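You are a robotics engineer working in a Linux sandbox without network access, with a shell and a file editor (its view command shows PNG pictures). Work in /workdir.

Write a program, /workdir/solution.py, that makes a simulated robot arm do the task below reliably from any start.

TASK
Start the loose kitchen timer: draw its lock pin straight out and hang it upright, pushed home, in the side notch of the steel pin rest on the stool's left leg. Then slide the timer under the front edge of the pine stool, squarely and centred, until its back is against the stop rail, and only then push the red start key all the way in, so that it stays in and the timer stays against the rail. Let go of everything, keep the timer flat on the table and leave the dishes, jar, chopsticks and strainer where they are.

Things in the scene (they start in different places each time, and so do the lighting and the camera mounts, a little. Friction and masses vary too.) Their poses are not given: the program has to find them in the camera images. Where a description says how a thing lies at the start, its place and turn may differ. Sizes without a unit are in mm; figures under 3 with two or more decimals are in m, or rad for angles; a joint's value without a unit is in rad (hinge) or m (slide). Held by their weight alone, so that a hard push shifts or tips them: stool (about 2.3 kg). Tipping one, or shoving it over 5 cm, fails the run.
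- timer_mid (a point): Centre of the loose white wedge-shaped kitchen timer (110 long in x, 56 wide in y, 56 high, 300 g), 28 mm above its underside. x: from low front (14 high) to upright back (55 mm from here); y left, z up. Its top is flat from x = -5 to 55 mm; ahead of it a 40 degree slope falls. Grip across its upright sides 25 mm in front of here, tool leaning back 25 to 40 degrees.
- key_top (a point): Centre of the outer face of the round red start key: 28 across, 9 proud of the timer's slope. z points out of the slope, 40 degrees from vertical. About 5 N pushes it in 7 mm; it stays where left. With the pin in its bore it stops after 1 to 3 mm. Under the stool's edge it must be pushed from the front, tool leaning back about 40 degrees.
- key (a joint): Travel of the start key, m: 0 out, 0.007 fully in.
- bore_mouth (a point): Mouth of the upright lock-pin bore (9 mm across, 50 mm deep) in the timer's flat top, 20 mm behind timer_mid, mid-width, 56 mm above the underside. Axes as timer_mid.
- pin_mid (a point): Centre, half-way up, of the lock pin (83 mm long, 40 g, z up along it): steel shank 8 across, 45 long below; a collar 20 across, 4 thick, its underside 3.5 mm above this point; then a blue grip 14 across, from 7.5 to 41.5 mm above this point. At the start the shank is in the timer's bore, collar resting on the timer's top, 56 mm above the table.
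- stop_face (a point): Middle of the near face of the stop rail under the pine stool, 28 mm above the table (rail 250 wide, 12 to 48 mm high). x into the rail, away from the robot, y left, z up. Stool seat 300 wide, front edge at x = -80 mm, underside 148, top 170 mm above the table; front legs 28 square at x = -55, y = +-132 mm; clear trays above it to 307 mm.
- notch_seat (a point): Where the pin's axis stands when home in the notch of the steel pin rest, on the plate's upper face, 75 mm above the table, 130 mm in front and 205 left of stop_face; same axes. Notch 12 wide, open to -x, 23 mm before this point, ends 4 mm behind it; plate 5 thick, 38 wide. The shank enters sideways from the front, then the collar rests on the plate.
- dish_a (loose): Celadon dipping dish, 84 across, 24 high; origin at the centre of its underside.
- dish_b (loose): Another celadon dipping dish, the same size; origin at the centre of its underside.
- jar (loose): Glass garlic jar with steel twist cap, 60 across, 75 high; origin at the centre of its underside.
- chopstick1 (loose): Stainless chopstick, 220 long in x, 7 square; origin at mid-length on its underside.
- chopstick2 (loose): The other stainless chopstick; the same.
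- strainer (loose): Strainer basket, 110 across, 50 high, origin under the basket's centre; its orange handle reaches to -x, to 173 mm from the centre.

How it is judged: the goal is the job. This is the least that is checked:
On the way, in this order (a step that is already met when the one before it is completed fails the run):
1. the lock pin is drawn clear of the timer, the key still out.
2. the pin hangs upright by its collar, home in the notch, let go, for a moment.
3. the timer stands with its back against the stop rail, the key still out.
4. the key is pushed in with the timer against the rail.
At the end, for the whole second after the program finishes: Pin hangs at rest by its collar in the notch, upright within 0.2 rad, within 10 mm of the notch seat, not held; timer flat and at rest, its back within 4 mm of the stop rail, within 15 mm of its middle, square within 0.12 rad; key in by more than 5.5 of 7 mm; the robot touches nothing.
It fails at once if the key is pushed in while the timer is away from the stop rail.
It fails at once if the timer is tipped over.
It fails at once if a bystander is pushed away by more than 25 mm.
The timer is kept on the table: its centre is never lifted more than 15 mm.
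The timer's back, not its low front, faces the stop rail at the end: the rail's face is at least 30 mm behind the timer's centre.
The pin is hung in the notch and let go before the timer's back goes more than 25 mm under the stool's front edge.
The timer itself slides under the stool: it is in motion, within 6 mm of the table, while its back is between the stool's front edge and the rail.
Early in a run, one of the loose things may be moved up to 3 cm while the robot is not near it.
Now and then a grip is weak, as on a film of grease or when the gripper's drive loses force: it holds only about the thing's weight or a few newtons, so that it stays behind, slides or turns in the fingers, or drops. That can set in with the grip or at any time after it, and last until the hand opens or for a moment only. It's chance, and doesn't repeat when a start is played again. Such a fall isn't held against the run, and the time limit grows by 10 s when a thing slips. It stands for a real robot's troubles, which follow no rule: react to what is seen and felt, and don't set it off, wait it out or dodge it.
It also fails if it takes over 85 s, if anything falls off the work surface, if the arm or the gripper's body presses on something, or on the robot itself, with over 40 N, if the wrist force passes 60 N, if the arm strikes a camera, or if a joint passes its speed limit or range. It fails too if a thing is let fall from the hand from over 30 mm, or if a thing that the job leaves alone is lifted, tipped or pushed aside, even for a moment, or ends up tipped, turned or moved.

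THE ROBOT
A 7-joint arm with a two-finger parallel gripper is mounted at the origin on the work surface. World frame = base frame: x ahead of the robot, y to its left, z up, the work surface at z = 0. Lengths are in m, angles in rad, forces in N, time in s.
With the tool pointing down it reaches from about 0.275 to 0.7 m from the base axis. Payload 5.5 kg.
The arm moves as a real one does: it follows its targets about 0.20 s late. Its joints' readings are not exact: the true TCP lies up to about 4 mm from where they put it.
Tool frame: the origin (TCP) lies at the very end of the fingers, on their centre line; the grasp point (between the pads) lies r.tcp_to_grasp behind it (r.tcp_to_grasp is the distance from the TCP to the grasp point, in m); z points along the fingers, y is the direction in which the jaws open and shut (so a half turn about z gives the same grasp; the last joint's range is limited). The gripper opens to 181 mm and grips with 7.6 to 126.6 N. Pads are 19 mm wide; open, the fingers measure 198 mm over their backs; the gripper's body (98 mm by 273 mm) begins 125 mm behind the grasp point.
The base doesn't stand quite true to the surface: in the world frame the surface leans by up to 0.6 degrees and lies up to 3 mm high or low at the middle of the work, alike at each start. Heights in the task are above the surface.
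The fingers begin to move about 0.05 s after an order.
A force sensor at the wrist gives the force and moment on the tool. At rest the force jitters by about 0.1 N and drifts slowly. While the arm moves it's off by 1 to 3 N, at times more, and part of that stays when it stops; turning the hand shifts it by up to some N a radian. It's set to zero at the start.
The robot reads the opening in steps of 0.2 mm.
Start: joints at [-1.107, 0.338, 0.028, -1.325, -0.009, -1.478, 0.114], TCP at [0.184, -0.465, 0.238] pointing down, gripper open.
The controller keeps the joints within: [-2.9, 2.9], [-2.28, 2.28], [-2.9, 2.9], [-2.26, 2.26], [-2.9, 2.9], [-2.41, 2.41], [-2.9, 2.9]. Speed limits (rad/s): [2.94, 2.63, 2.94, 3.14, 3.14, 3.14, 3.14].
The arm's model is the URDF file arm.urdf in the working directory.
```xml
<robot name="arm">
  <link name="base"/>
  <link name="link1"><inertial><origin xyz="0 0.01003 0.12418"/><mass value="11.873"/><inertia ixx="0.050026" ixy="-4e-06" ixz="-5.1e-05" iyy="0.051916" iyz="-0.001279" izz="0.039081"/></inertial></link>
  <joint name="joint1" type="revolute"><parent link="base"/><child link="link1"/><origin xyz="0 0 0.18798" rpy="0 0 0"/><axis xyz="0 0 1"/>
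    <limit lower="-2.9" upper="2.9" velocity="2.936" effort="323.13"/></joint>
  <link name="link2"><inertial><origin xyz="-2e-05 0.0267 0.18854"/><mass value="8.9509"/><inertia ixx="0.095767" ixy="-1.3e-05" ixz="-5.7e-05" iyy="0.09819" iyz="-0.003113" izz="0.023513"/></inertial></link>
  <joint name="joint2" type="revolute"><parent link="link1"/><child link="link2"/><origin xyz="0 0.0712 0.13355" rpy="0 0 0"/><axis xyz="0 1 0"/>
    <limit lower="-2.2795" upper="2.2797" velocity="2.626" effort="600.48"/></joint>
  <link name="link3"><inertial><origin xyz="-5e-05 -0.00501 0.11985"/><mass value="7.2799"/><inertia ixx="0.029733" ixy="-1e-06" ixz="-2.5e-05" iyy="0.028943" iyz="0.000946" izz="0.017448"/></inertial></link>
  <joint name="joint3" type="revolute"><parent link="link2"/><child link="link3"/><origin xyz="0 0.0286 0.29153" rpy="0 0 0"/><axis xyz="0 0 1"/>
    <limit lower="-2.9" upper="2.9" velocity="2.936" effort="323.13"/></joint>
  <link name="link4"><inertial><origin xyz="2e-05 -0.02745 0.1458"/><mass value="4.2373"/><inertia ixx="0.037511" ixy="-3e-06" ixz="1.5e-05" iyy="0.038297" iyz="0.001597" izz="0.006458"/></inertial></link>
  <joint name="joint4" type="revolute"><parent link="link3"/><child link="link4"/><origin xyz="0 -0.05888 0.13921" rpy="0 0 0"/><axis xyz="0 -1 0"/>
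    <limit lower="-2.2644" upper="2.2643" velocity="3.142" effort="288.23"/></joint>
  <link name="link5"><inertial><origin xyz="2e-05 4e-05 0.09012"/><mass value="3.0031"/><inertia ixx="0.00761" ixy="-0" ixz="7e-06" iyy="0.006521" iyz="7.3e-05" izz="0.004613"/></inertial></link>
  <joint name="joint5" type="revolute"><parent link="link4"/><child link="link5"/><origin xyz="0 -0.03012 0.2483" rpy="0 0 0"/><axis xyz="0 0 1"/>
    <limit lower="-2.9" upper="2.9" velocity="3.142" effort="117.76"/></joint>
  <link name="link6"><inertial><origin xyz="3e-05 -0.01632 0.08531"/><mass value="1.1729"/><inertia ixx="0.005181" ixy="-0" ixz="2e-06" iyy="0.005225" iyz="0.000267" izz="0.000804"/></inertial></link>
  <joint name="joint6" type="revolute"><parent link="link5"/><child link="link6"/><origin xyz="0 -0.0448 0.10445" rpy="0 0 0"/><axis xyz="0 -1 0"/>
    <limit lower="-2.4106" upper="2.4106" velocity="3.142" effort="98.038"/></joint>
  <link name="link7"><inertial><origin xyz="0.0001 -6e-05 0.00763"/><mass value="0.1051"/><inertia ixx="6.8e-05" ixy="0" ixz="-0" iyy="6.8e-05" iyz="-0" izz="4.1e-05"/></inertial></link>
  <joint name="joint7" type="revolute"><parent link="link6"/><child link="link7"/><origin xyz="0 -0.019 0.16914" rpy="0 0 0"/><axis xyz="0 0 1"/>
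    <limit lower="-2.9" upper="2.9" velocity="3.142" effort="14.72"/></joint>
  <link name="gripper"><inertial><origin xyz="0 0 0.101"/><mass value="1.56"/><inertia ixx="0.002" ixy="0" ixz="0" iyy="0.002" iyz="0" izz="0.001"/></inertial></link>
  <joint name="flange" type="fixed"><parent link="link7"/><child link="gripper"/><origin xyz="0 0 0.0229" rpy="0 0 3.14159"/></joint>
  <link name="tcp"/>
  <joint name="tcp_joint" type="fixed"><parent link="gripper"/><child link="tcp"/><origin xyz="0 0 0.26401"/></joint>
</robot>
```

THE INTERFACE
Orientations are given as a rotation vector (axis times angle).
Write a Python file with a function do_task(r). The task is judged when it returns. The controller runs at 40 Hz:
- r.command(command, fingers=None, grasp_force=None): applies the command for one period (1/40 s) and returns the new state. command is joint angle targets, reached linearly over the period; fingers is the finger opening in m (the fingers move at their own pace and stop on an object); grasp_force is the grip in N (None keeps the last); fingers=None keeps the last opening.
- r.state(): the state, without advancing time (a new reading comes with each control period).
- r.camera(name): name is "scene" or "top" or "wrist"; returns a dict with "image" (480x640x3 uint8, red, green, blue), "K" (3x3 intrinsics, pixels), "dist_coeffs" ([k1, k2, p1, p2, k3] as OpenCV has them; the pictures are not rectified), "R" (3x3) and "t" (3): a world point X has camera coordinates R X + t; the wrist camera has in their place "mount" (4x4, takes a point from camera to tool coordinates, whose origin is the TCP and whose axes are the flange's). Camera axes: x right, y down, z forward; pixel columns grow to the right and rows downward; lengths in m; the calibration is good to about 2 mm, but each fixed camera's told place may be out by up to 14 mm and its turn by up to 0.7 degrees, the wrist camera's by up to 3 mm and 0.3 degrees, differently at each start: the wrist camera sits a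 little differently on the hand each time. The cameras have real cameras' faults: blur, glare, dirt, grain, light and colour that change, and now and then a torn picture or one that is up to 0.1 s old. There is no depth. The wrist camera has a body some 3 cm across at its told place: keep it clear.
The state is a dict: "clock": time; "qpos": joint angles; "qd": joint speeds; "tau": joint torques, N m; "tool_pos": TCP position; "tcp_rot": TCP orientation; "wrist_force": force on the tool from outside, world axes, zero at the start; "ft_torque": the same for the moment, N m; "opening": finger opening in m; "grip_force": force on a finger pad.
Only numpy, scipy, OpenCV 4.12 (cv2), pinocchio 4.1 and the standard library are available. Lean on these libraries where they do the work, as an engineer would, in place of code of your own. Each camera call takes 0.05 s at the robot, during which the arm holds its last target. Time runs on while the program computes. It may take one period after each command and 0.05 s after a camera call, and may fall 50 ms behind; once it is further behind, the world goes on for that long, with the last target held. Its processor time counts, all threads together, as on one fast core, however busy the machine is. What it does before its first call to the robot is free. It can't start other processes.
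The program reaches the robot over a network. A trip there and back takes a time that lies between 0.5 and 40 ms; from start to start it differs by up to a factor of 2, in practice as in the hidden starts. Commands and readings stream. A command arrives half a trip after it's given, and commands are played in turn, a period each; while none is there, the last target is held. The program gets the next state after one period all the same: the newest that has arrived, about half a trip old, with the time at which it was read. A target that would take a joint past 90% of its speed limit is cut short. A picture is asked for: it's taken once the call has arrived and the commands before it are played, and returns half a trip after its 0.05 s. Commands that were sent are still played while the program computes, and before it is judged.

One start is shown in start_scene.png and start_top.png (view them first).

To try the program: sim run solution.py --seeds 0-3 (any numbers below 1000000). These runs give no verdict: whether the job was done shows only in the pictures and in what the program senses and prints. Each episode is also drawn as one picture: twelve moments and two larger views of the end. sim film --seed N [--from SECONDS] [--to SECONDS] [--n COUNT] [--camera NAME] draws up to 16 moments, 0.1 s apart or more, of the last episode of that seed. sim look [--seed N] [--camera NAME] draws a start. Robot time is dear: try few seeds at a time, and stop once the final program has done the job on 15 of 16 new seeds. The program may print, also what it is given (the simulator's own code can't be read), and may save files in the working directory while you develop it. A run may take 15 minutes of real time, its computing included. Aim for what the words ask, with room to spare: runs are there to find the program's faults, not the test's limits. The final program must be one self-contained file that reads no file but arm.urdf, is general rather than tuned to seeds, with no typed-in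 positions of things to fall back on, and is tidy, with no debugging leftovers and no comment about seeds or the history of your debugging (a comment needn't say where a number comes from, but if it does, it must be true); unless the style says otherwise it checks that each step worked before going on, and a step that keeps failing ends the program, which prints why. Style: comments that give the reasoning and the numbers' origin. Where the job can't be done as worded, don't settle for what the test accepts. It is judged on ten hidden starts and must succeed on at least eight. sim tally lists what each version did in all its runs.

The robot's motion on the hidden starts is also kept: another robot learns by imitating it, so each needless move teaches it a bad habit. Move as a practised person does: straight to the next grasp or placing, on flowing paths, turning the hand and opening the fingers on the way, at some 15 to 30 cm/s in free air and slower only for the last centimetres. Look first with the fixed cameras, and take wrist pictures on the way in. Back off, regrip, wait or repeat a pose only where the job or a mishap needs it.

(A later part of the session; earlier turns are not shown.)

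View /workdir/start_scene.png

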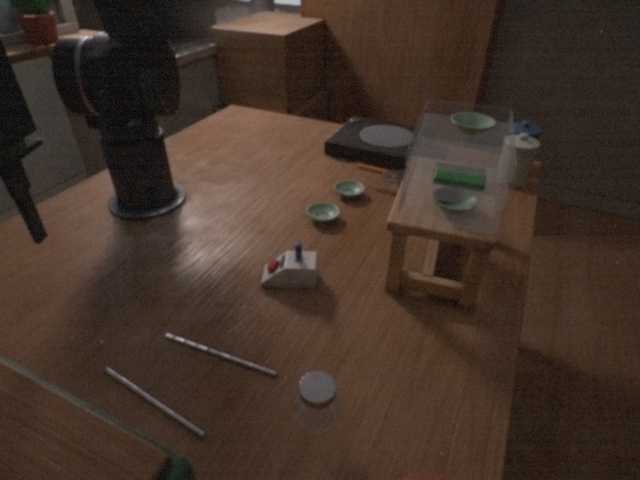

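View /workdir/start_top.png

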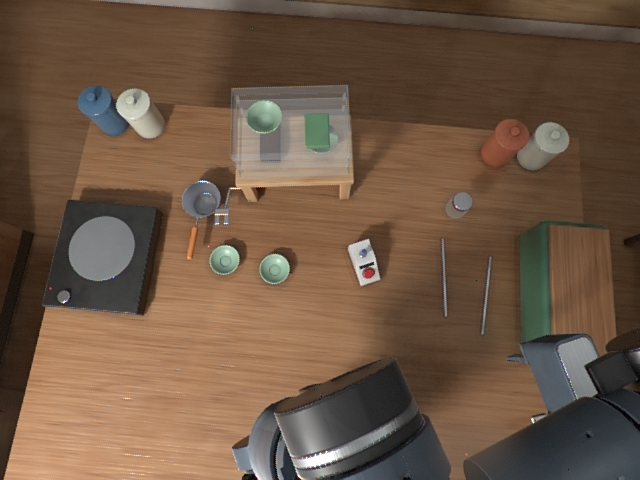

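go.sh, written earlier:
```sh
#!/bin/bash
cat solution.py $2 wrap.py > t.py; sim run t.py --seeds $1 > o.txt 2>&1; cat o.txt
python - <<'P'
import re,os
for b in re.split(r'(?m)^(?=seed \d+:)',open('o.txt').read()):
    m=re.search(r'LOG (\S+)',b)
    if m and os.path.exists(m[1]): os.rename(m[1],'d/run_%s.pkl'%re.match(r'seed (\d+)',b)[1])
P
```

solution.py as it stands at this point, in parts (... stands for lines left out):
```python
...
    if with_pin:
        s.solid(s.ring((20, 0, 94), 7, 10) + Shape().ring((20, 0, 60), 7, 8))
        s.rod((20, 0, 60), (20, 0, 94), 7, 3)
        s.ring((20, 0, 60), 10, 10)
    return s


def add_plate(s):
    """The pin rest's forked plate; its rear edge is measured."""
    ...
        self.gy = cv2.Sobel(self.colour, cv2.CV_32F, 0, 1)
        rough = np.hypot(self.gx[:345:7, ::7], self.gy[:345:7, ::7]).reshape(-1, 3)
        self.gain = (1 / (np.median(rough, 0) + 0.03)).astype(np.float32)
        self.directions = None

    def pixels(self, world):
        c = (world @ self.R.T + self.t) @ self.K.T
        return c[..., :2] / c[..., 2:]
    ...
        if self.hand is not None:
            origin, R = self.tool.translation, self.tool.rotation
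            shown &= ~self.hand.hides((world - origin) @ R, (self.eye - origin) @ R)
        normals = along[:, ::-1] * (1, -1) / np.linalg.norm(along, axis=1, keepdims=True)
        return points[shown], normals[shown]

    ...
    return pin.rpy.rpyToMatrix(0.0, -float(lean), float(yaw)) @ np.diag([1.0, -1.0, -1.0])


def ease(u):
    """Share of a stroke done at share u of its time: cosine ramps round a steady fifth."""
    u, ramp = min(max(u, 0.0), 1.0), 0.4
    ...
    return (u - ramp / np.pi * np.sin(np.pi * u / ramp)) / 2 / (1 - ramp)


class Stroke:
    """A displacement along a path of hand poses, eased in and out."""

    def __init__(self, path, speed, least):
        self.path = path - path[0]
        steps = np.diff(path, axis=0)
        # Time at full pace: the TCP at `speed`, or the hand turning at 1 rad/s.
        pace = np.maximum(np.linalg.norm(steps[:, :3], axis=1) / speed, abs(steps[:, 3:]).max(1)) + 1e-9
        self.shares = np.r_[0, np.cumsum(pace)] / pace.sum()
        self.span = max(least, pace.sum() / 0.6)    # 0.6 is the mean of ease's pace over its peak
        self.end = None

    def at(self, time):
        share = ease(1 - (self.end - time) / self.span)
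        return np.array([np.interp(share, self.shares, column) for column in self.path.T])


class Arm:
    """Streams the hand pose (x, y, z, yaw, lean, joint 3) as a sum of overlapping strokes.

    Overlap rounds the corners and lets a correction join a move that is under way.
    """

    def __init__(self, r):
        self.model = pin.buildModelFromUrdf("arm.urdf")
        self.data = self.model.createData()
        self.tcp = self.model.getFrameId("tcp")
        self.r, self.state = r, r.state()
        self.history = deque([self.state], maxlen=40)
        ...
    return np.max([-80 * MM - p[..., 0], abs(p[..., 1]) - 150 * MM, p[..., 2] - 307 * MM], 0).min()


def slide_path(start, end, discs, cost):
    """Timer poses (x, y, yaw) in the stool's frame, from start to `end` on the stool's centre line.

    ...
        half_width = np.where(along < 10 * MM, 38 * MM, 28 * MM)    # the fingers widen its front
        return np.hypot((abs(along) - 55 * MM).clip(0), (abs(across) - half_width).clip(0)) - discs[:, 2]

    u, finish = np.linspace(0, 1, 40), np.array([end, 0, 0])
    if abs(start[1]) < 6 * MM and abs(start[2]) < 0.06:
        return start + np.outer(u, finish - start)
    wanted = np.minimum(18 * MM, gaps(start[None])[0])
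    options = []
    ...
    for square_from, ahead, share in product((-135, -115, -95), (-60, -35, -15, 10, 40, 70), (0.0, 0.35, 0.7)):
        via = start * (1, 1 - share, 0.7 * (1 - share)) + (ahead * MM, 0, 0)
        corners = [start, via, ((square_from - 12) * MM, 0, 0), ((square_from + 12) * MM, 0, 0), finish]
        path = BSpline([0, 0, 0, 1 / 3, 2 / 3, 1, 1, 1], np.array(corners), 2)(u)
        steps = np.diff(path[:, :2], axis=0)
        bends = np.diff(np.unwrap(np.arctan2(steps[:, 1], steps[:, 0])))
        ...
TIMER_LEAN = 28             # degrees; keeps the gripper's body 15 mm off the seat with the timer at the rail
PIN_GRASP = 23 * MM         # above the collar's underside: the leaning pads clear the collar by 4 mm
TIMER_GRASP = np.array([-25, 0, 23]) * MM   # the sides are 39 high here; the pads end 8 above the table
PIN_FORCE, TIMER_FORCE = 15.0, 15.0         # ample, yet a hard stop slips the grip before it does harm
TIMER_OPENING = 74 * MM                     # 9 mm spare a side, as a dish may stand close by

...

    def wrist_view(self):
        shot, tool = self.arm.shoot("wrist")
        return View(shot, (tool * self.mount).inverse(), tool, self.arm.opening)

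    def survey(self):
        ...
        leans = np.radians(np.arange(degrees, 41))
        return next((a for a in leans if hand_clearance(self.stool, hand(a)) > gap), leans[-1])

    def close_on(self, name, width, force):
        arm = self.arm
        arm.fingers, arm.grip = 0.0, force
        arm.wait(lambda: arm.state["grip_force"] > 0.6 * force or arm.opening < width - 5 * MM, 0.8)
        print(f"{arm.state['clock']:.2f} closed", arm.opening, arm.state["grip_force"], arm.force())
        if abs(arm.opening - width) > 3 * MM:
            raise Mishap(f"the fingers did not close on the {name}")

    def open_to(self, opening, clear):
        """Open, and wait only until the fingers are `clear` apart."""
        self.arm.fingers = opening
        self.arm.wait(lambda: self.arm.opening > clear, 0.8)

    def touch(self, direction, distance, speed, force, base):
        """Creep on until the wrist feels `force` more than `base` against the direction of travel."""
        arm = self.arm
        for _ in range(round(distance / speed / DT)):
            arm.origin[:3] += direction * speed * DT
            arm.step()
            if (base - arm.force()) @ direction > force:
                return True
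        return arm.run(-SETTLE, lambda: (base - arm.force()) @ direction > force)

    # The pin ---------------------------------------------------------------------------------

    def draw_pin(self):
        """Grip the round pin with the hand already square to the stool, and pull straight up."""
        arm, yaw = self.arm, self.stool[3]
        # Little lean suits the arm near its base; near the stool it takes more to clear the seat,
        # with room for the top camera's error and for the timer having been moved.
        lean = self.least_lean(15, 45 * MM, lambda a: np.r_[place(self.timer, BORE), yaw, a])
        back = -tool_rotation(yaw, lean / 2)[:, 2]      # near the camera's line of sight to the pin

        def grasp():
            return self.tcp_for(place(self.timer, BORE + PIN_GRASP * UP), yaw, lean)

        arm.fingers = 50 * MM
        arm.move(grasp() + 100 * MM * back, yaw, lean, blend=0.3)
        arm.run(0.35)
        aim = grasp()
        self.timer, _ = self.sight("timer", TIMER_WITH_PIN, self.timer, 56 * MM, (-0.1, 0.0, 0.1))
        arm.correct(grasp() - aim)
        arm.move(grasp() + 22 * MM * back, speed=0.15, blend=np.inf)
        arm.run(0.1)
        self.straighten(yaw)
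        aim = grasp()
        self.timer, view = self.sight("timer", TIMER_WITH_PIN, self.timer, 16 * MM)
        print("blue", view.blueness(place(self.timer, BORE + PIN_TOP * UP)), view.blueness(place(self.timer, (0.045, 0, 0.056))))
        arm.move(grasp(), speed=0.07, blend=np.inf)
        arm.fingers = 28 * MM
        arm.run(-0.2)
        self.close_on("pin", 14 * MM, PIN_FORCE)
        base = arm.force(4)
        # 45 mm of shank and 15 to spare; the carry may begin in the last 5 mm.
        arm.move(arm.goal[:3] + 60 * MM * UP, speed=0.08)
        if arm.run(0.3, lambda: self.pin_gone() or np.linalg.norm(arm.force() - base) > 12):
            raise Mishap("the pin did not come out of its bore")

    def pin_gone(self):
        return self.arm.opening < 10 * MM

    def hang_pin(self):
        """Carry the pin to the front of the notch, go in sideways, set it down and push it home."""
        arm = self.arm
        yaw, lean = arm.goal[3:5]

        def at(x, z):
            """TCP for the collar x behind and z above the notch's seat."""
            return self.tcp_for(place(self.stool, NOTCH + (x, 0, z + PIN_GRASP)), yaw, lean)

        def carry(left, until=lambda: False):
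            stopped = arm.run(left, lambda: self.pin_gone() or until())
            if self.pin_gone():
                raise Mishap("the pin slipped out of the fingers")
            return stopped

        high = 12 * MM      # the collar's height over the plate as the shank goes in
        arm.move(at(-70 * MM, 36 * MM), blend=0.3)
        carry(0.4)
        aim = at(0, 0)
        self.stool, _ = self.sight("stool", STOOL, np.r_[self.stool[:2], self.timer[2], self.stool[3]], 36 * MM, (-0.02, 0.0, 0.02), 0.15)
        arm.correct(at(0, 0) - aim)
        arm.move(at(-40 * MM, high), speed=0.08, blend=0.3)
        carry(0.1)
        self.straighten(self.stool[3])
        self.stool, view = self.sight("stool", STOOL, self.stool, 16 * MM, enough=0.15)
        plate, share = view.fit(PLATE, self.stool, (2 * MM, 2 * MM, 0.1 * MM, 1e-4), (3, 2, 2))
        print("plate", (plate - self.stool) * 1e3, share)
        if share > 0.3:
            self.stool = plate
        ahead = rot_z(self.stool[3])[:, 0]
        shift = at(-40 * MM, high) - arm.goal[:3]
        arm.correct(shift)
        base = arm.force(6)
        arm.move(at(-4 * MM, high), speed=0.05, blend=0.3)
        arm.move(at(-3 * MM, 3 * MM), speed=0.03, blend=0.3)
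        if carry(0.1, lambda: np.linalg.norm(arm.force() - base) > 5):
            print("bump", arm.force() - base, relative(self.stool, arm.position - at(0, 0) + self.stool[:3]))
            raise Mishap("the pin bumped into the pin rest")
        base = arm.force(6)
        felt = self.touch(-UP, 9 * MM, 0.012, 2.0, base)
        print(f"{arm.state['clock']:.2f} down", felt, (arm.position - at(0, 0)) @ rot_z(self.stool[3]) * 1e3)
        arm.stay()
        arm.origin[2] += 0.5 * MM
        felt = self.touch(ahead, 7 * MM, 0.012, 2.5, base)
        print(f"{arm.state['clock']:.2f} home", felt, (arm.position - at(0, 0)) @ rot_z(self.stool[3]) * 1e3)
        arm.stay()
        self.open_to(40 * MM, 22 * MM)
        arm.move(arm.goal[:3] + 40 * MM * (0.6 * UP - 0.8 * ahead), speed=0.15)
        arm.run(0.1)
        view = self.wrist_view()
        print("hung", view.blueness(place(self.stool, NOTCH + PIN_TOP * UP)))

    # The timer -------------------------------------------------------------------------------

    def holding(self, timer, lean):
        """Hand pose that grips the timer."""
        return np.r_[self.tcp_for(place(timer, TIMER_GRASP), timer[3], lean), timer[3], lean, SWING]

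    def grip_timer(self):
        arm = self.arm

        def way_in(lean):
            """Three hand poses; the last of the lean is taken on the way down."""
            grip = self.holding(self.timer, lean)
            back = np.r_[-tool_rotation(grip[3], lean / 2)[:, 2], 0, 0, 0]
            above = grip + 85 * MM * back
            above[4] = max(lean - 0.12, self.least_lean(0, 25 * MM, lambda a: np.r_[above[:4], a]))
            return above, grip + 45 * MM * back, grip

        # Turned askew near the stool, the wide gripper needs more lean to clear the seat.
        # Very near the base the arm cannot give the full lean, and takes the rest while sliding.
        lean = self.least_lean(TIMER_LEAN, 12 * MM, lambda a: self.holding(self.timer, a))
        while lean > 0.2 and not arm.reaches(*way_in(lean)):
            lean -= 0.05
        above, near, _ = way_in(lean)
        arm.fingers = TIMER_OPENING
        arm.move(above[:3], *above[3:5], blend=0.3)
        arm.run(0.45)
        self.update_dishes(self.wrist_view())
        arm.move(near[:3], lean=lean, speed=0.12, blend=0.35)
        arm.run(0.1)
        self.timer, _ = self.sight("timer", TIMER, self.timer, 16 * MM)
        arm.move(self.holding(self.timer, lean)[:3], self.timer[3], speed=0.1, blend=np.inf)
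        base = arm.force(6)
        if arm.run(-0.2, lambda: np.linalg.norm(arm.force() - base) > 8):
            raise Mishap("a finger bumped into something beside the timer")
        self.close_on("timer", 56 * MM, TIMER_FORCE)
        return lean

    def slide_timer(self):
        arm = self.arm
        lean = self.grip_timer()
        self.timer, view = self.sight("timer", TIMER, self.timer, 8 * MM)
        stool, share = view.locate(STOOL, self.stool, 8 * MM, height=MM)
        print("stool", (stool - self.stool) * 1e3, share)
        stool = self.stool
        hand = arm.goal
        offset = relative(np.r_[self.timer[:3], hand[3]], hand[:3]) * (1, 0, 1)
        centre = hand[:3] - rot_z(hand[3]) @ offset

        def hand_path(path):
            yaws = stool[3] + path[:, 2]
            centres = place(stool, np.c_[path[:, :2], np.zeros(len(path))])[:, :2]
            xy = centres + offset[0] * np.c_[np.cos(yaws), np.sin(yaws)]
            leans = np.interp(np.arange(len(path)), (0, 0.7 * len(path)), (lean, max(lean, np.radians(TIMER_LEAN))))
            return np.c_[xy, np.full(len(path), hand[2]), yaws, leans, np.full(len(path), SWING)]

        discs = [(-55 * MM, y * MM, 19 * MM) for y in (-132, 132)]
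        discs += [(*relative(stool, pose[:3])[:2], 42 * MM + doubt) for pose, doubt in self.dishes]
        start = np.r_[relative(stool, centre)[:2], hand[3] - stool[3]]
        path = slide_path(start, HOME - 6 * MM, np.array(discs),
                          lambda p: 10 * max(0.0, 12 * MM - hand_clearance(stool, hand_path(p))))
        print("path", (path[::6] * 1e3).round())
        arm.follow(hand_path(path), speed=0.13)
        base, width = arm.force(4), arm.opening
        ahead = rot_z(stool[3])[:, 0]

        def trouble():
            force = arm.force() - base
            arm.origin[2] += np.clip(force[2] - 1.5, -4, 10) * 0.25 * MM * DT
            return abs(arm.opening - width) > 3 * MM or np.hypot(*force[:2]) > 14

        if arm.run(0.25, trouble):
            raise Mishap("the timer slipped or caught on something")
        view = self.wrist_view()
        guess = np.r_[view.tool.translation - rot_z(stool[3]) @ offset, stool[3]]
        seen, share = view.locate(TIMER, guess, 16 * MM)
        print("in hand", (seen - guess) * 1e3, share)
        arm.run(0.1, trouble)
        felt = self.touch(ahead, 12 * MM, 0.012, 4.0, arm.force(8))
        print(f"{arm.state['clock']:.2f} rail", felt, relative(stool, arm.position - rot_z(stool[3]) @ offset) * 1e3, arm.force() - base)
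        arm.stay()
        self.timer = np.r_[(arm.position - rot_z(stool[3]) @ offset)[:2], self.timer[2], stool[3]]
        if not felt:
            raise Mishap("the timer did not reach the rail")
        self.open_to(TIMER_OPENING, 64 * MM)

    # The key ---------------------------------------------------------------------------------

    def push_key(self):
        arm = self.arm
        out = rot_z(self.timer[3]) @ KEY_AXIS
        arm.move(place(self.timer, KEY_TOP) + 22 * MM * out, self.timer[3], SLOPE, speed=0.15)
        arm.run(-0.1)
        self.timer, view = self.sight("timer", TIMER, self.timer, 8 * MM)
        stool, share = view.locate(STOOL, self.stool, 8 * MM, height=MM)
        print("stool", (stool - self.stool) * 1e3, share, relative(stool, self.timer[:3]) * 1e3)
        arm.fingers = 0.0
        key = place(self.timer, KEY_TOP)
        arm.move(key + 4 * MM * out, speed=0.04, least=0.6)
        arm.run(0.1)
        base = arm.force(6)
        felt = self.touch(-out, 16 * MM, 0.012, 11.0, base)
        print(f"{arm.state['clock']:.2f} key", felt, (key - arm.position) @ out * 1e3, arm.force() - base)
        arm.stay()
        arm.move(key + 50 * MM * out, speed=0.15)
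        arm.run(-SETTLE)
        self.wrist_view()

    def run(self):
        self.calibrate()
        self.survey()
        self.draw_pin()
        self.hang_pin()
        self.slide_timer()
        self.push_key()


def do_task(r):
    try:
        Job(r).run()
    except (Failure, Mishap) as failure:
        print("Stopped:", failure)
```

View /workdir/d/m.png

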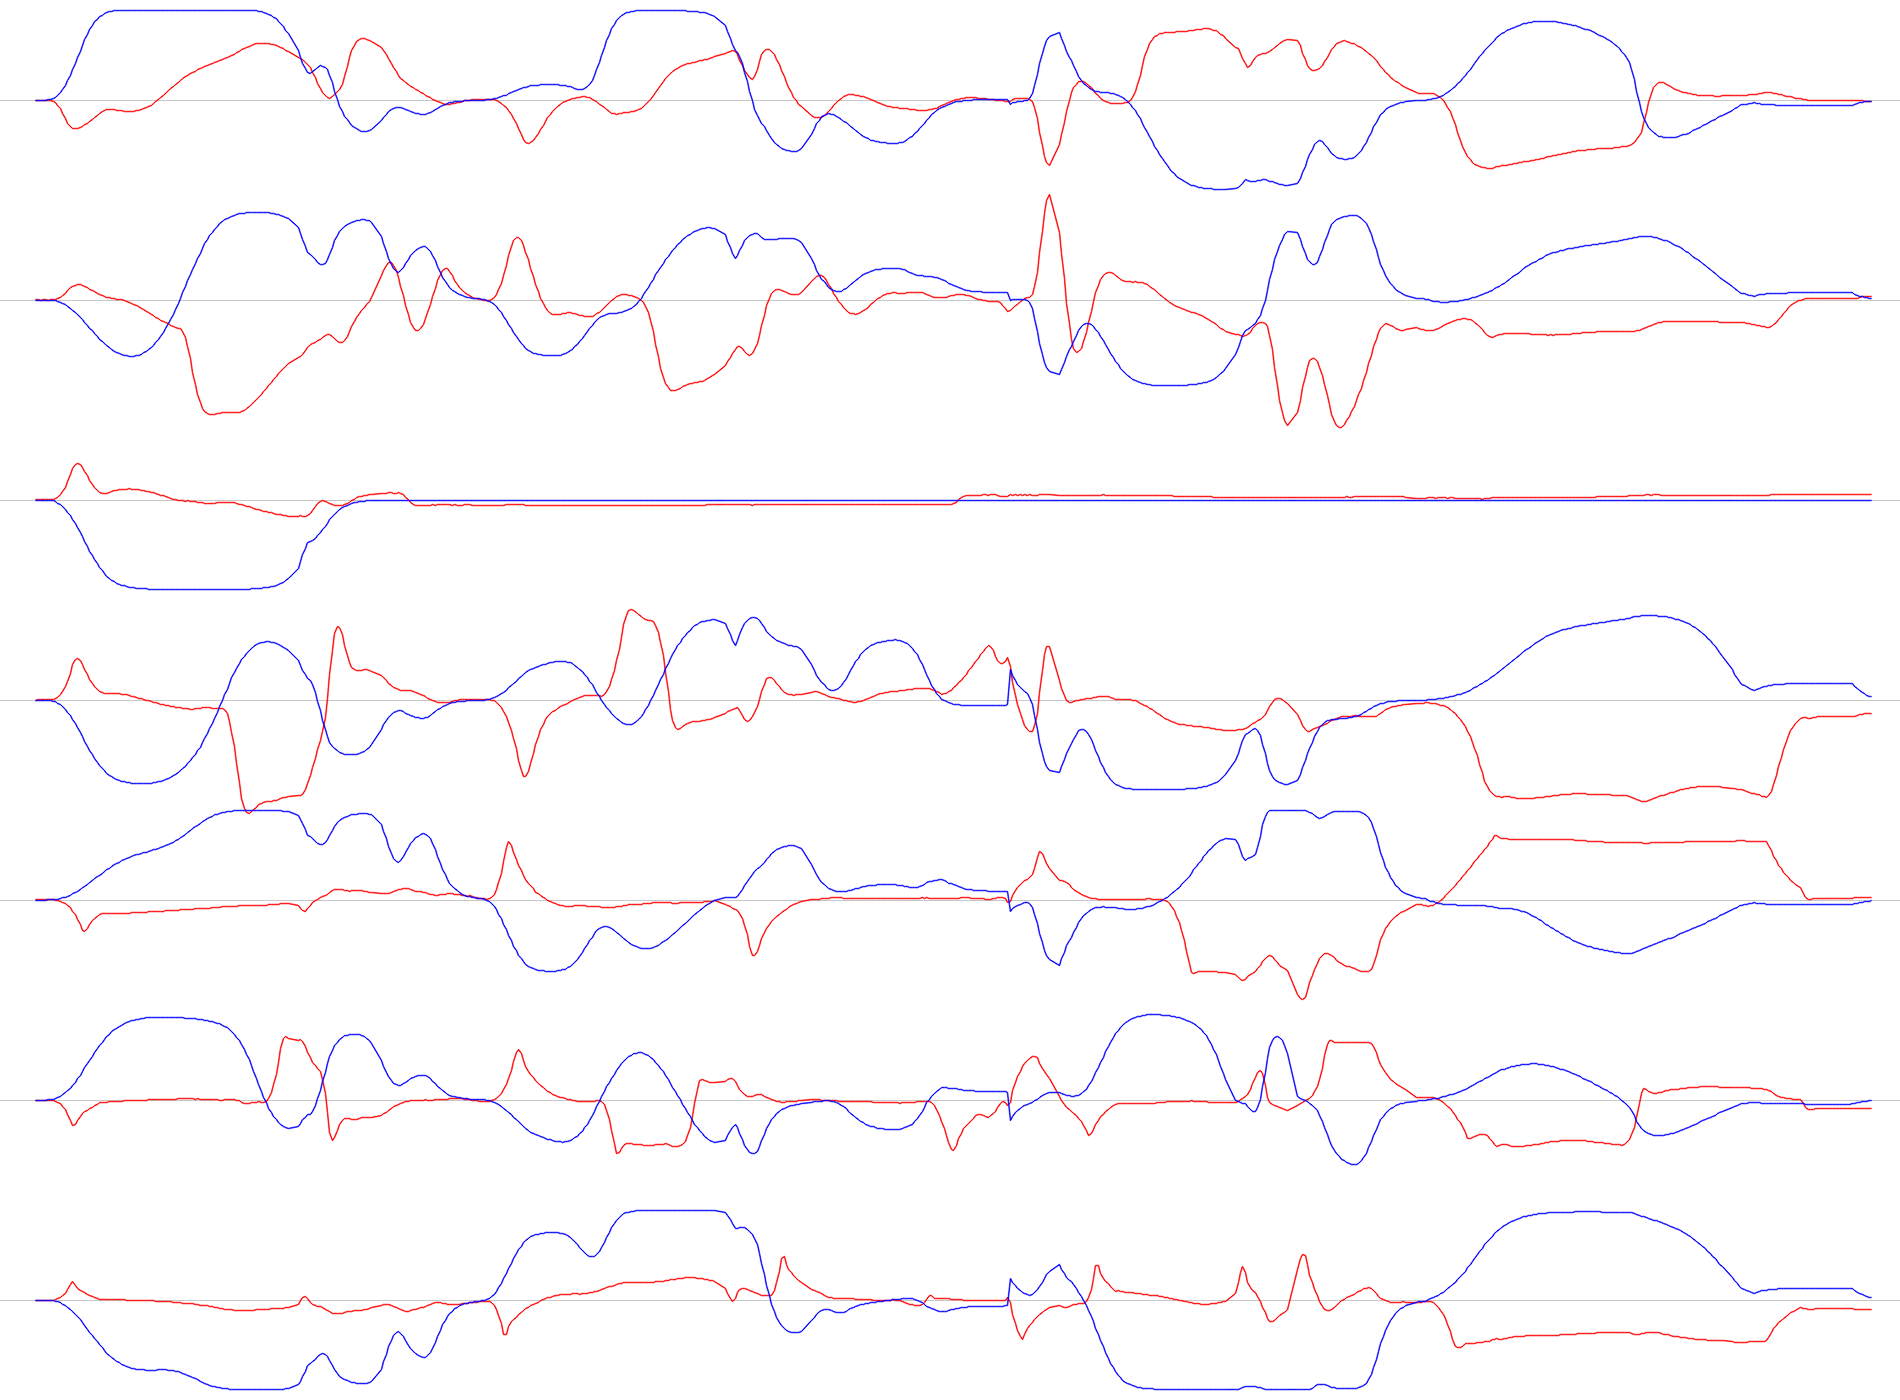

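```bash
cd /workdir; python - <<'E'
s=open('solution.py').read()
def rep(a,b,n=1):
    global s
    assert s.count(a)>=1,a
    s=s.replace(a,b)
a=s.index("def ease(u):");b=s.index("class Arm:")
s=s[:a]+'''class Stroke:
    """A displacement along a path of hand poses: cosine ramps of speed round a steady middle."""

    RAMP = 0.5      # s, at most

    def __init__(self, path, speed, least):
        self.path = path - path[0]
        steps = np.diff(path, axis=0)
        # Time at full pace: the TCP at `speed`, or the hand turning at 1 rad/s.
        pace = np.maximum(np.linalg.norm(steps[:, :3], axis=1) / speed, abs(steps[:, 3:]).max(1)) + 1e-9
        self.shares = np.r_[0, np.cumsum(pace)] / pace.sum()
        self.span = max(least, pace.sum() + min(self.RAMP, pace.sum()))
        self.ramp = min(self.RAMP, self.span / 2)
        self.end = None

    def at(self, time):
        def ramped(t):
            """Distance after t of a speed that rises to 1 and stays there."""
            u = min(max(t, 0.0), self.ramp)
            return (u - self.ramp / np.pi * np.sin(np.pi * u / self.ramp)) / 2 + max(t - self.ramp, 0.0)

        t, steady = time - self.end + self.span, self.span - self.ramp
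        share = (ramped(t) - ramped(t - steady)) / steady
        return np.array([np.interp(share, self.shares, column) for column in self.path.T])


'''+s[b:]
rep('''        s.ring((20, 0, 60), 10, 10)
''','''        s.ring((20, 0, 60), 10, 10)
    else:
        s.ring((20, 0, 56), 4.5, 8)
''')
rep("        self.directions = None\n","        self.directions = None\n        self.stool = None       # its pose, if known: it hides what is under it\n")
rep('''        normals = along[''','''        if self.stool is not None and shape not in (STOOL, PLATE):
            shown &= ~STOOL.hides(relative(self.stool, world), relative(self.stool, self.eye))
        normals = along[''')
rep('''        return View(shot, (tool * self.mount).inverse(), tool, self.arm.opening)''','''        view = View(shot, (tool * self.mount).inverse(), tool, self.arm.opening)
        view.stool = self.stool
        return view''')
a=s.index("    def close_on(self");b=s.index("def do_task")
s=s[:a]+'''    def close_on(self, name, width, force):
        arm = self.arm
        arm.fingers, arm.grip = 0.0, force
        arm.wait(lambda: arm.state["grip_force"] > 0.6 * force or arm.opening < width - 5 * MM, 0.6)
        print(f"{arm.state['clock']:.2f} closed", arm.opening, arm.state["grip_force"], arm.force())
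        if abs(arm.opening - width) > 3 * MM:
            raise Mishap(f"the fingers did not close on the {name}")
        if arm.state["grip_force"] < 0.6 * force:
            raise Mishap(f"the grip on the {name} is weak")

    def open_to(self, opening, clear):
        """Open, and wait only until the fingers are `clear` apart."""
        self.arm.fingers = opening
        self.arm.wait(lambda: self.arm.opening > clear, 0.8)

    def touch(self, direction, distance, speed, felt):
        """Creep on, on top of what is planned, until `felt`; False if the distance runs out first."""
        arm = self.arm
        for _ in range(round(distance / speed / DT)):
            arm.origin[:3] += direction * speed * DT
            arm.step()
            if felt():
                return True
        return arm.run(-SETTLE, felt)

    def stand_off(self, point):
        """After a mishap: rise clear, and come to rest with a point of the table in full view."""
        arm, yaw = self.arm, self.stool[3]
        arm.move(np.r_[arm.goal[:2], max(arm.goal[2], self.timer[2] + 110 * MM)], speed=0.15)
        above = relative(self.stool, point) + (-30 * MM, 0, 0)
        above = place(self.stool, (min(above[0], -140 * MM), above[1], 150 * MM))
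        arm.move(above, yaw, self.least_lean(10, 25 * MM, lambda a: np.r_[above, yaw, a]), blend=0.3)
        arm.run(-0.2)

    # The pin ---------------------------------------------------------------------------------

    def pin_gone(self):
        return self.arm.opening < 10 * MM

    def draw_pin(self):
        """Grip the round pin with the hand already square to the stool, and pull straight up."""
        arm, yaw = self.arm, self.stool[3]
        # Little lean suits the arm near its base; near the stool it takes more to clear the seat,
        # with room for the top camera's error and for the timer having been moved.
        lean = self.least_lean(15, 45 * MM, lambda a: np.r_[place(self.timer, BORE), yaw, a])
        back = -tool_rotation(yaw, lean / 2)[:, 2]      # near the camera's line of sight to the pin

        def grasp():
            return self.tcp_for(place(self.timer, BORE + PIN_GRASP * UP), yaw, lean)

        arm.fingers = 50 * MM
        if np.linalg.norm(grasp() - arm.goal[:3]) > 0.15:
            aim = grasp()
            arm.move(aim + 100 * MM * back, yaw, lean, blend=0.3)
            arm.run(0.2)
            self.timer, _ = self.sight("timer", TIMER_WITH_PIN, self.timer, 56 * MM, (-0.1, 0.0, 0.1))
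            arm.correct(grasp() - aim)
        arm.move(grasp() + 22 * MM * back, yaw, lean, speed=0.15, blend=np.inf)
        arm.run(0.1)
        self.straighten(yaw)
        self.timer, _ = self.sight("timer", TIMER_WITH_PIN, self.timer, 16 * MM)
        arm.move(grasp(), speed=0.08, blend=np.inf)
        arm.fingers = 28 * MM
        base = arm.force(6)
        if arm.run(-0.15, lambda: np.linalg.norm(arm.force() - base) > 8):
            raise Mishap("a finger bumped into the pin")
        # The joints stick when they reverse, each for a different time, which bends a brisk start
        # sideways by 4 mm. So the pull begins as a creep, which the lag delays until after the grip.
        arm.move(arm.goal[:3] + 6 * MM * UP, least=1.0)
        self.close_on("pin", 14 * MM, PIN_FORCE)
        # 45 mm of shank, and the 28 that the pin can slide in the fingers without falling out.
        arm.move(arm.goal[:3] + 70 * MM * UP, speed=0.11, blend=0.5)
        if arm.run(0.22, lambda: self.pin_gone() or np.linalg.norm(arm.force() - base) > 12):
            raise Mishap("the pin did not come out of its bore")

    def hang_pin(self, in_hand):
        """Carry the pin to the notch, glide in sideways until it is home, and let go.

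        in_hand(point) gives the TCP position that puts the collar's underside at a point.
        """
        arm = self.arm
        droop = 0.0     # allowance for the pin having slid down in the fingers

        def at(x, z):
            """TCP for the collar x behind and z above the notch's seat."""
            return in_hand(place(self.stool, NOTCH + (x, 0, z + droop)))

        def check(stopped):
            if self.pin_gone():
                raise Mishap("the pin slipped out of the fingers")
            return stopped

        def felt():
            return self.pin_gone() or np.linalg.norm(arm.force() - base) > limit

        aim = at(0, 0)
        arm.move(at(-80 * MM, 45 * MM), blend=0.22)
        check(arm.run(0.3, self.pin_gone))
        guess = np.r_[self.stool[:2], self.timer[2], self.stool[3]]
        self.stool, _ = self.sight("stool", STOOL, guess, 36 * MM, (-0.02, 0.0, 0.02), 0.15)
        arm.correct(at(0, 0) - aim)
        for _ in range(TRIES):
            # A glide of 1 in 2.7 reverses no joint, so the hand keeps its line. It ends with the
            # collar 1.5 mm over the plate, about the error of the height that the camera gives.
            glide = np.array([1, 0, -0.37]) / np.hypot(1, 0.37)
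            arm.move(at(-45 * MM, 18 * MM), speed=0.09, blend=0.3)
            check(arm.run(0.1, self.pin_gone))
            self.straighten(self.stool[3])
            aim = at(0, 0)
            self.stool, view = self.sight("stool", STOOL, self.stool, 20 * MM, enough=0.15)
            plate, share = view.fit(PLATE, self.stool, (2 * MM, 2 * MM, 0.1 * MM, 1e-4), (3, 2, 2))
            if share > 0.3:
                self.stool = plate
            arm.correct(at(0, 0) - aim)
            arm.move(at(-8 * MM, 4.5 * MM), speed=0.045, blend=np.inf)
            base, limit = arm.force(8), 3.5     # the stool itself gives way at about 5 N
            if not check(arm.run(0.25, felt)):
                base, limit = arm.force(8), 2.2
                check(self.touch(rot_z(self.stool[3]) @ glide, 12 * MM, 0.012, felt))
            push = (arm.force() - base) @ rot_z(self.stool[3])
            short = (at(0, 0) - arm.position) @ rot_z(self.stool[3])
            print(f"{arm.state['clock']:.2f} home", -short * 1e3, push)
            if short[0] < 4 * MM:
                break
            arm.brake()
            print("The pin touched the rest before it was home; going in again, higher.")
            if push[2] > abs(push[0]):      # the collar has landed, which shows how low it is
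                droop += -short[2]
            else:
                droop += 10 * MM
            arm.move(at(-60 * MM, 24 * MM), speed=0.08)
        else:
            raise Failure("the pin does not go home in the notch")
        arm.stay()
        if droop:
            base, limit = arm.force(4), 4.0
            self.touch(-UP, droop, 0.01, lambda: (arm.force() - base)[2] > 3)
            arm.stay()
        self.open_to(40 * MM, 22 * MM)
        arm.move(arm.goal[:3] + rot_z(self.stool[3]) @ (-32 * MM, 0, 28 * MM), speed=0.15)
        arm.run(0.25)
        print("hung", self.wrist_view().blueness(place(self.stool, NOTCH + PIN_TOP * UP)))

    def store_pin(self):
        self.draw_pin()
        yaw, lean = self.arm.goal[3:5]
        self.hang_pin(lambda collar: self.tcp_for(collar + PIN_GRASP * UP, yaw, lean))

    # The timer -------------------------------------------------------------------------------

    def holding(self, timer, lean):
        """Hand pose that grips the timer."""
        return np.r_[self.tcp_for(place(timer, TIMER_GRASP), timer[3], lean), timer[3], lean, SWING]

    def grip_timer(self):
        """Come down in front of the timer and level out, so that the slide carries on the same way."""
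        arm = self.arm

        def way_in(lean):
            """Hand poses on the way in; the last of the lean is taken while coming down."""
            grip = self.holding(self.timer, lean)
            above, near, low = (grip + np.r_[rot_z(grip[3]) @ (x * MM, 0, z * MM), 0, 0, 0]
                                for x, z in ((-25, 85), (-22, 42), (-16, 4)))
            above[4] = max(lean - 0.12, self.least_lean(0, 25 * MM, lambda a: np.r_[above[:4], a]))
            return above, near, low, grip

        # Turned askew near the stool, the wide gripper needs more lean to clear the seat.
        # Very near the base the arm cannot give the full lean, and takes the rest while sliding.
        lean = self.least_lean(TIMER_LEAN, 12 * MM, lambda a: self.holding(self.timer, a))
        while lean > 0.2 and not arm.reaches(*way_in(lean)):
            lean -= 0.05
        above, near, _, _ = way_in(lean)
        arm.fingers = TIMER_OPENING
        arm.move(above[:3], *above[3:5], blend=0.3)
        arm.run(0.45)
        self.update_dishes(self.wrist_view())
        arm.move(near[:3], lean=lean, speed=0.15, blend=0.35)
        arm.run(0.1)
        self.timer, _ = self.sight("timer", TIMER, self.timer, 16 * MM)
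        arm.follow(curve([arm.goal, *way_in(lean)[2:]]), speed=0.1, blend=np.inf)
        base = arm.force(6)
        if arm.run(-0.25, lambda: np.linalg.norm(arm.force() - base) > 8):
            raise Mishap("a finger bumped into something beside the timer")
        base = arm.force(3)
        self.close_on("timer", 56 * MM, TIMER_FORCE)
        return base

    def slide_timer(self):
        """Slide the timer round to the stool's centre line, then straight in until the rail is felt."""
        arm, stool = self.arm, self.stool
        base = self.grip_timer()
        hand, width, ahead = arm.goal, arm.opening, rot_z(stool[3])[:, 0]
        offset = relative(self.timer, hand[:3])

        def hand_path(path):
            yaws = stool[3] + path[:, 2]
            centres = place(stool, np.c_[path[:, :2], np.zeros(len(path))])[:, :2]
            xy = centres + offset[0] * np.c_[np.cos(yaws), np.sin(yaws)]
            leans = np.interp(np.linspace(0, 1, len(path)), (0, 0.7), (hand[4], max(hand[4], np.radians(TIMER_LEAN))))
            return np.c_[xy, np.full(len(path), hand[2]), yaws, leans, np.full(len(path), SWING)]

        def held(tcp, yaw):
            """Where the timer is if it has not slipped."""
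            return np.r_[(tcp - rot_z(yaw) @ offset)[:2], self.timer[2], yaw]

        def depth():
            return relative(stool, self.timer[:3])[0]

        def slipped_or_caught():
            force = arm.force() - base
            self.timer = held(arm.position, arm.target[3])
            # The table is not quite level and the arm is stiff: give way when pressing on it.
            arm.origin[2] += np.clip(force[2] - 2.5, 0, 8) * 0.4 * MM * DT
            return abs(arm.opening - width) > 3 * MM or np.hypot(*force[:2]) > 6 + 0.6 * max(force[2], 0)

        def at_rail():
            """More drag than before, beyond what any pressing on the table explains."""
            force = arm.force() - sliding
            return slipped_or_caught() or -force @ ahead > 2.2 + 0.4 * max(force[2], 0)

        discs = [(-55 * MM, y * MM, 19 * MM) for y in (-132, 132)]      # the front legs
        discs += [(*relative(stool, pose[:3])[:2], 42 * MM + doubt) for pose, doubt in self.dishes]
        start = np.r_[relative(stool, self.timer[:3])[:2], hand[3] - stool[3]]
        path = slide_path(start, max(start[0], HOME - 10 * MM), np.array(discs),
                          lambda p: 10 * max(0.0, 12 * MM - hand_clearance(stool, hand_path(p))))
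        print("path", (path[::6] * 1e3).round().tolist())
        arm.follow(hand_path(path), speed=0.15)
        arm.correct(0.6 * MM * UP)      # just unloads the grip, which would else press the timer down
        if arm.run(0.6, slipped_or_caught):
            raise Mishap("the timer slipped or caught on something")
        view = self.wrist_view()
        R = view.tool.rotation
        guess = held(view.tool.translation, np.arctan2(R[1, 0], R[0, 0]))
        seen, share = view.locate(TIMER, guess, 40 * MM, height=MM)
        print("in hand", (seen - guess) * 1e3, share)
        if share > 0.3 and np.linalg.norm(seen[:2] - guess[:2]) > 5 * MM:
            self.timer = seen
            raise Mishap("the timer slid in the fingers")
        if arm.run(0.25, slipped_or_caught):
            raise Mishap("the timer slipped or caught on something")
        sliding = arm.force(8)
        felt = self.touch(ahead, HOME + 5 * MM - path[-1, 0], 0.012, at_rail)
        print(f"{arm.state['clock']:.2f} rail", felt, relative(stool, self.timer[:3]) * 1e3, arm.force() - base)
        if not felt or depth() < HOME - 6 * MM:
            raise Mishap("the timer did not reach the rail")
        arm.stay()
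        self.open_to(TIMER_OPENING, 64 * MM)

    # The key ---------------------------------------------------------------------------------

    def push_key(self):
        arm = self.arm
        out = rot_z(self.timer[3]) @ KEY_AXIS
        arm.move(place(self.timer, KEY_TOP) + 20 * MM * out, self.timer[3], SLOPE, speed=0.15)
        arm.run(-0.1)
        self.timer, view = self.sight("timer", TIMER, self.timer, 8 * MM)
        stool, share = view.locate(STOOL, self.stool, 8 * MM, height=MM)
        print("stool", (stool - self.stool) * 1e3, share, relative(stool, self.timer[:3]) * 1e3)
        arm.fingers = 0.0
        key = place(self.timer, KEY_TOP)
        arm.move(key + 6 * MM * out, speed=0.04, least=0.6)
        arm.run(0.25)
        base = arm.force(6)
        felt = self.touch(-out, 18 * MM, 0.01, lambda: (arm.force() - base) @ out > 10)
        print(f"{arm.state['clock']:.2f} key", felt, (key - arm.position) @ out * 1e3, arm.force() - base)
        arm.stay()
        arm.move(key + 50 * MM * out, speed=0.15)
        arm.run(-SETTLE)
        view = self.wrist_view()
        timer, share = view.locate(TIMER, self.timer, 8 * MM)
        stool, share = view.locate(STOOL, stool, 8 * MM, height=MM)
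        print("end", (timer - self.timer) * 1e3, (stool - self.stool) * 1e3, share, relative(stool, timer[:3]) * 1e3)

    def run(self):
        self.calibrate()
        self.survey()
        self.store_pin()
        self.slide_timer()
        self.push_key()


'''+s[b:]
rep('''def slide_path(''','''def curve(corners):
    """Points of a smooth path from the first corner to the last, rounding those between."""
    knots = np.r_[0, 0, np.linspace(0, 1, len(corners) - 1), 1, 1]
    return BSpline(knots, np.array(corners), 2)(np.linspace(0, 1, 40))


def slide_path(''')
rep("path = BSpline([0, 0, 0, 1 / 3, 2 / 3, 1, 1, 1], np.array(corners), 2)(u)","path = curve(corners)")
rep("u, finish = np.linspace(0, 1, 40), np.array([end, 0, 0])","finish = np.array([end, 0, 0])")
rep("return start + np.outer(u, finish - start)","return np.linspace(start, finish, 40)")
rep("PIN_FORCE, TIMER_FORCE = 15.0, 15.0 ","PIN_FORCE, TIMER_FORCE = 12.0, 10.0 ")
open('solution.py','w').write(s)
E
./go.sh 8,16,13;
```

```text
seed 8: ran (22.66 s, 0.2 s of it while the program computed)
  peaks (forces smoothed over 0.04 s; joint_speed as a share of its limit): {'wrist_N': 27.75, 'joint_speed': 0.5}
  printed:
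    mount [-0.001 -0.002 -0.001  0.002] 0.6627777694378121
    survey {'timer': (array([ 0.494, -0.095,  0.   ,  0.063]), 0.8279815559574852), 'stool': (array([0.749, 0.043, 0.   , 0.076]), 0.5543667816584128)} [[array([ 0.471,  0.312,  0.   , -0.   ]), 0.02], [array([0.393, 0.11 , 0.   , 0.   ]), 0.02]]
    2.49 timer [488.9 -90.8   1.8  77.7] [-5.2  4.1  1.8 14.5] 0.65 [157. 147. -32.]
    3.49 timer [489.5 -90.6   2.6  74.5] [ 0.7  0.2  0.7 -3.3] 0.62 [  6.  -7. -90.]
    4.39 closed 0.013687999999999999 12.00001671910286 [0.784 0.371 0.278]
    7.05 stool [762.   52.2   2.3  82.9] [13.1  9.4 -0.3  6.9] 0.46 [ 10. 260. -11.]
    8.03 stool [762.2  49.2   2.6  80.9] [ 0.2 -3.   0.3 -2. ] 0.38 [ 38.   1. -32.]
    10.03 home [-1.328  0.339  1.58 ] [-2.541  0.382  0.202]
    hung 0.8627821010276494
    dishes [[array([ 0.471,  0.312,  0.   , -0.   ]), 0.02], [array([0.393, 0.11 , 0.   , 0.   ]), 0.02]]
    12.69 timer [487.6 -89.7   2.8  63.4] [ -1.9   0.9   0.3 -11.1] 0.73 [ -16.  -15. -115.]
    14.14 closed 0.055931999999999996 13.726091370619997 [ 0.587 -2.496 -0.291]
    path [[-285.0, -116.0, -18.0], [-246.0, -79.0, -10.0], [-203.0, -44.0, -5.0], [-164.0, -14.0, -2.0], [-140.0, -1.0, -0.0], [-123.0, 0.0, 0.0], [-89.0, 0.0, 0.0]]
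    in hand [0.724 0.584 0.276 3.499] 0.4641947701314857
    17.05 rail True [-58.047   0.486   0.226] [-5.971 -0.823  2.544]
    18.10 timer [704.9  45.6   3.2  81.5] [0.5 0.6 0.3 0.5] 0.6 [-12.  -7.  24.]
    stool [-1.934 -0.939 -0.284 -5.481] 0.20787779594908742 [-55.485   1.555   0.841]
    20.20 key True 7.878762455569014 [-8.202 -1.03  10.868]
    end [ 0.882 -0.023  0.678  1.173] [-0.782 -1.066 -0.477 -3.108] 0.24088619160389746 [-55.742   1.812   1.713]
    LOG d/run_0.52900.pkl
seed 16: ran (9.57 s, 0.19 s of it while the program computed)
  peaks (forces smoothed over 0.04 s; joint_speed as a share of its limit): {'wrist_N': 10.04, 'joint_speed': 0.54}
  printed:
    mount [-0.002 -0.001 -0.002  0.003] 0.8855540775396521
    survey {'timer': (array([ 0.585, -0.213,  0.   ,  0.284]), 0.7108509545147678), 'stool': (array([ 0.701,  0.004, -0.   , -0.04 ]), 0.4768703514105711)} [[array([0.494, 0.312, 0.   , 0.   ]), 0.02], [array([ 0.446,  0.079,  0.   , -0.   ]), 0.02]]
    2.46 timer [ 588.2 -204.5    1.   302.1] [ 2.9  8.3  0.9 18. ] 0.55 [176. 105. -40.]
    3.47 timer [ 590.4 -204.5    1.4  287.5] [  2.2   0.    0.4 -14.6] 0.58 [ 20.  -4. -94.]
    4.39 closed 0.013687999999999999 11.99524998664856 [0.335 0.437 0.175]
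    7.47 stool [664.7 -31.8   1.3 -58.8] [-36.6 -35.6  -0.1 -19.1] 0.03 [-82. 234. -23.]
    7.69 stool [666.6  11.9   1.4 -23. ] [-34.7   8.2  -0.   16.7] 0.04 [-30. 117.  -1.]
    7.90 stool [665.1  26.9   1.3 -22.6] [-36.2  23.1  -0.1  17.1] 0.02 [-14.  35.  -6.]
    8.11 stool [666.4  27.2   1.5 -18.9] [-34.9  23.5   0.1  20.8] 0.03 [-3.  4. -3.]
    Stopped: the wrist camera does not show the stool where it should be
    LOG d/run_0.52571.pkl
seed 13: ran (23.05 s, 0.2 s of it while the program computed)
  peaks (forces smoothed over 0.04 s; joint_speed as a share of its limit): {'wrist_N': 18.97, 'joint_speed': 0.43}
  printed:
    mount [-0.     0.001 -0.002  0.001] 0.9090790950678677
    survey {'timer': (array([ 0.48 ,  0.034,  0.   , -0.221]), 0.7814229732696885), 'stool': (array([ 0.782,  0.094,  0.   , -0.074]), 0.4891380579097482)} [[array([ 0.464,  0.294,  0.   , -0.   ]), 0.02], [array([ 0.482,  0.139,  0.   , -0.   ]), 0.02]]
    2.82 timer [ 466.6   18.8    0.6 -222.9] [-13.3 -15.4   0.6  -1.9] 0.4 [116. 182. -30.]
    3.84 timer [ 466.2   20.7    2.2 -210.3] [-0.4  2.   1.6 12.5] 0.5 [  7.  -7. -80.]
    4.72 closed 0.013687999999999999 11.998902261257172 [-0.132 -0.46   0.487]
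    7.35 stool [761.9  56.    2.5 -76.5] [-19.6 -38.4   0.3  -2.3] 0.33 [ 88. 255. -13.]
    8.73 stool [760.8  52.8   2.2 -77.5] [-1.1 -3.1 -0.4 -1. ] 0.31 [ 43.  -4. -31.]
    10.73 home [-1.155 -0.07   1.904] [-2.473 -0.003 -0.087]
    hung 0.9533536142179295
    dishes [[array([0.452, 0.279, 0.002, 0.   ]), 0.0], [array([0.47 , 0.125, 0.002, 0.   ]), 0.0]]
    13.18 timer [ 465.6   21.8    3.8 -226. ] [ -0.6   1.1   1.6 -15.6] 0.74 [ -24.  -11. -124.]
    14.61 closed 0.056167999999999996 15.233228432432501 [1.492 1.293 0.081]
    path [[-292.0, -54.0, -148.0], [-234.0, -48.0, -106.0], [-190.0, -31.0, -60.0], [-159.0, -10.0, -20.0], [-139.0, -1.0, -1.0], [-123.0, 0.0, 0.0], [-89.0, 0.0, 0.0]]
    in hand [ 0.884  0.486  0.232 -8.665] 0.5917899049694212
    17.34 rail True [-58.691   0.806   1.66 ] [-4.971  0.215 -3.145]
    18.39 timer [702.4  58.3   5.4 -92.9] [ -0.    0.1   1.6 -15.3] 0.58 [-16.  -7.  25.]
    stool [-1.854  0.254  0.107 -6.656] 0.22036023782287448 [-56.868   0.426   3.154]
    20.57 key True 9.464930659662869 [-8.203  0.231  6.351]
    end [ 0.477 -0.593  1.366 16.375] [-0.274  0.575  0.237 -4.715] 0.2683225299877245 [-57.891  -0.466   4.39 ]
    LOG d/run_0.53384.pkl
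seed 8 drawn, picture: /workdir/pics/film_34_8.png
seed 13 drawn, picture: /workdir/pics/film_34_13.png
seed 16 drawn, picture: /workdir/pics/film_34_16.png
3 run
```

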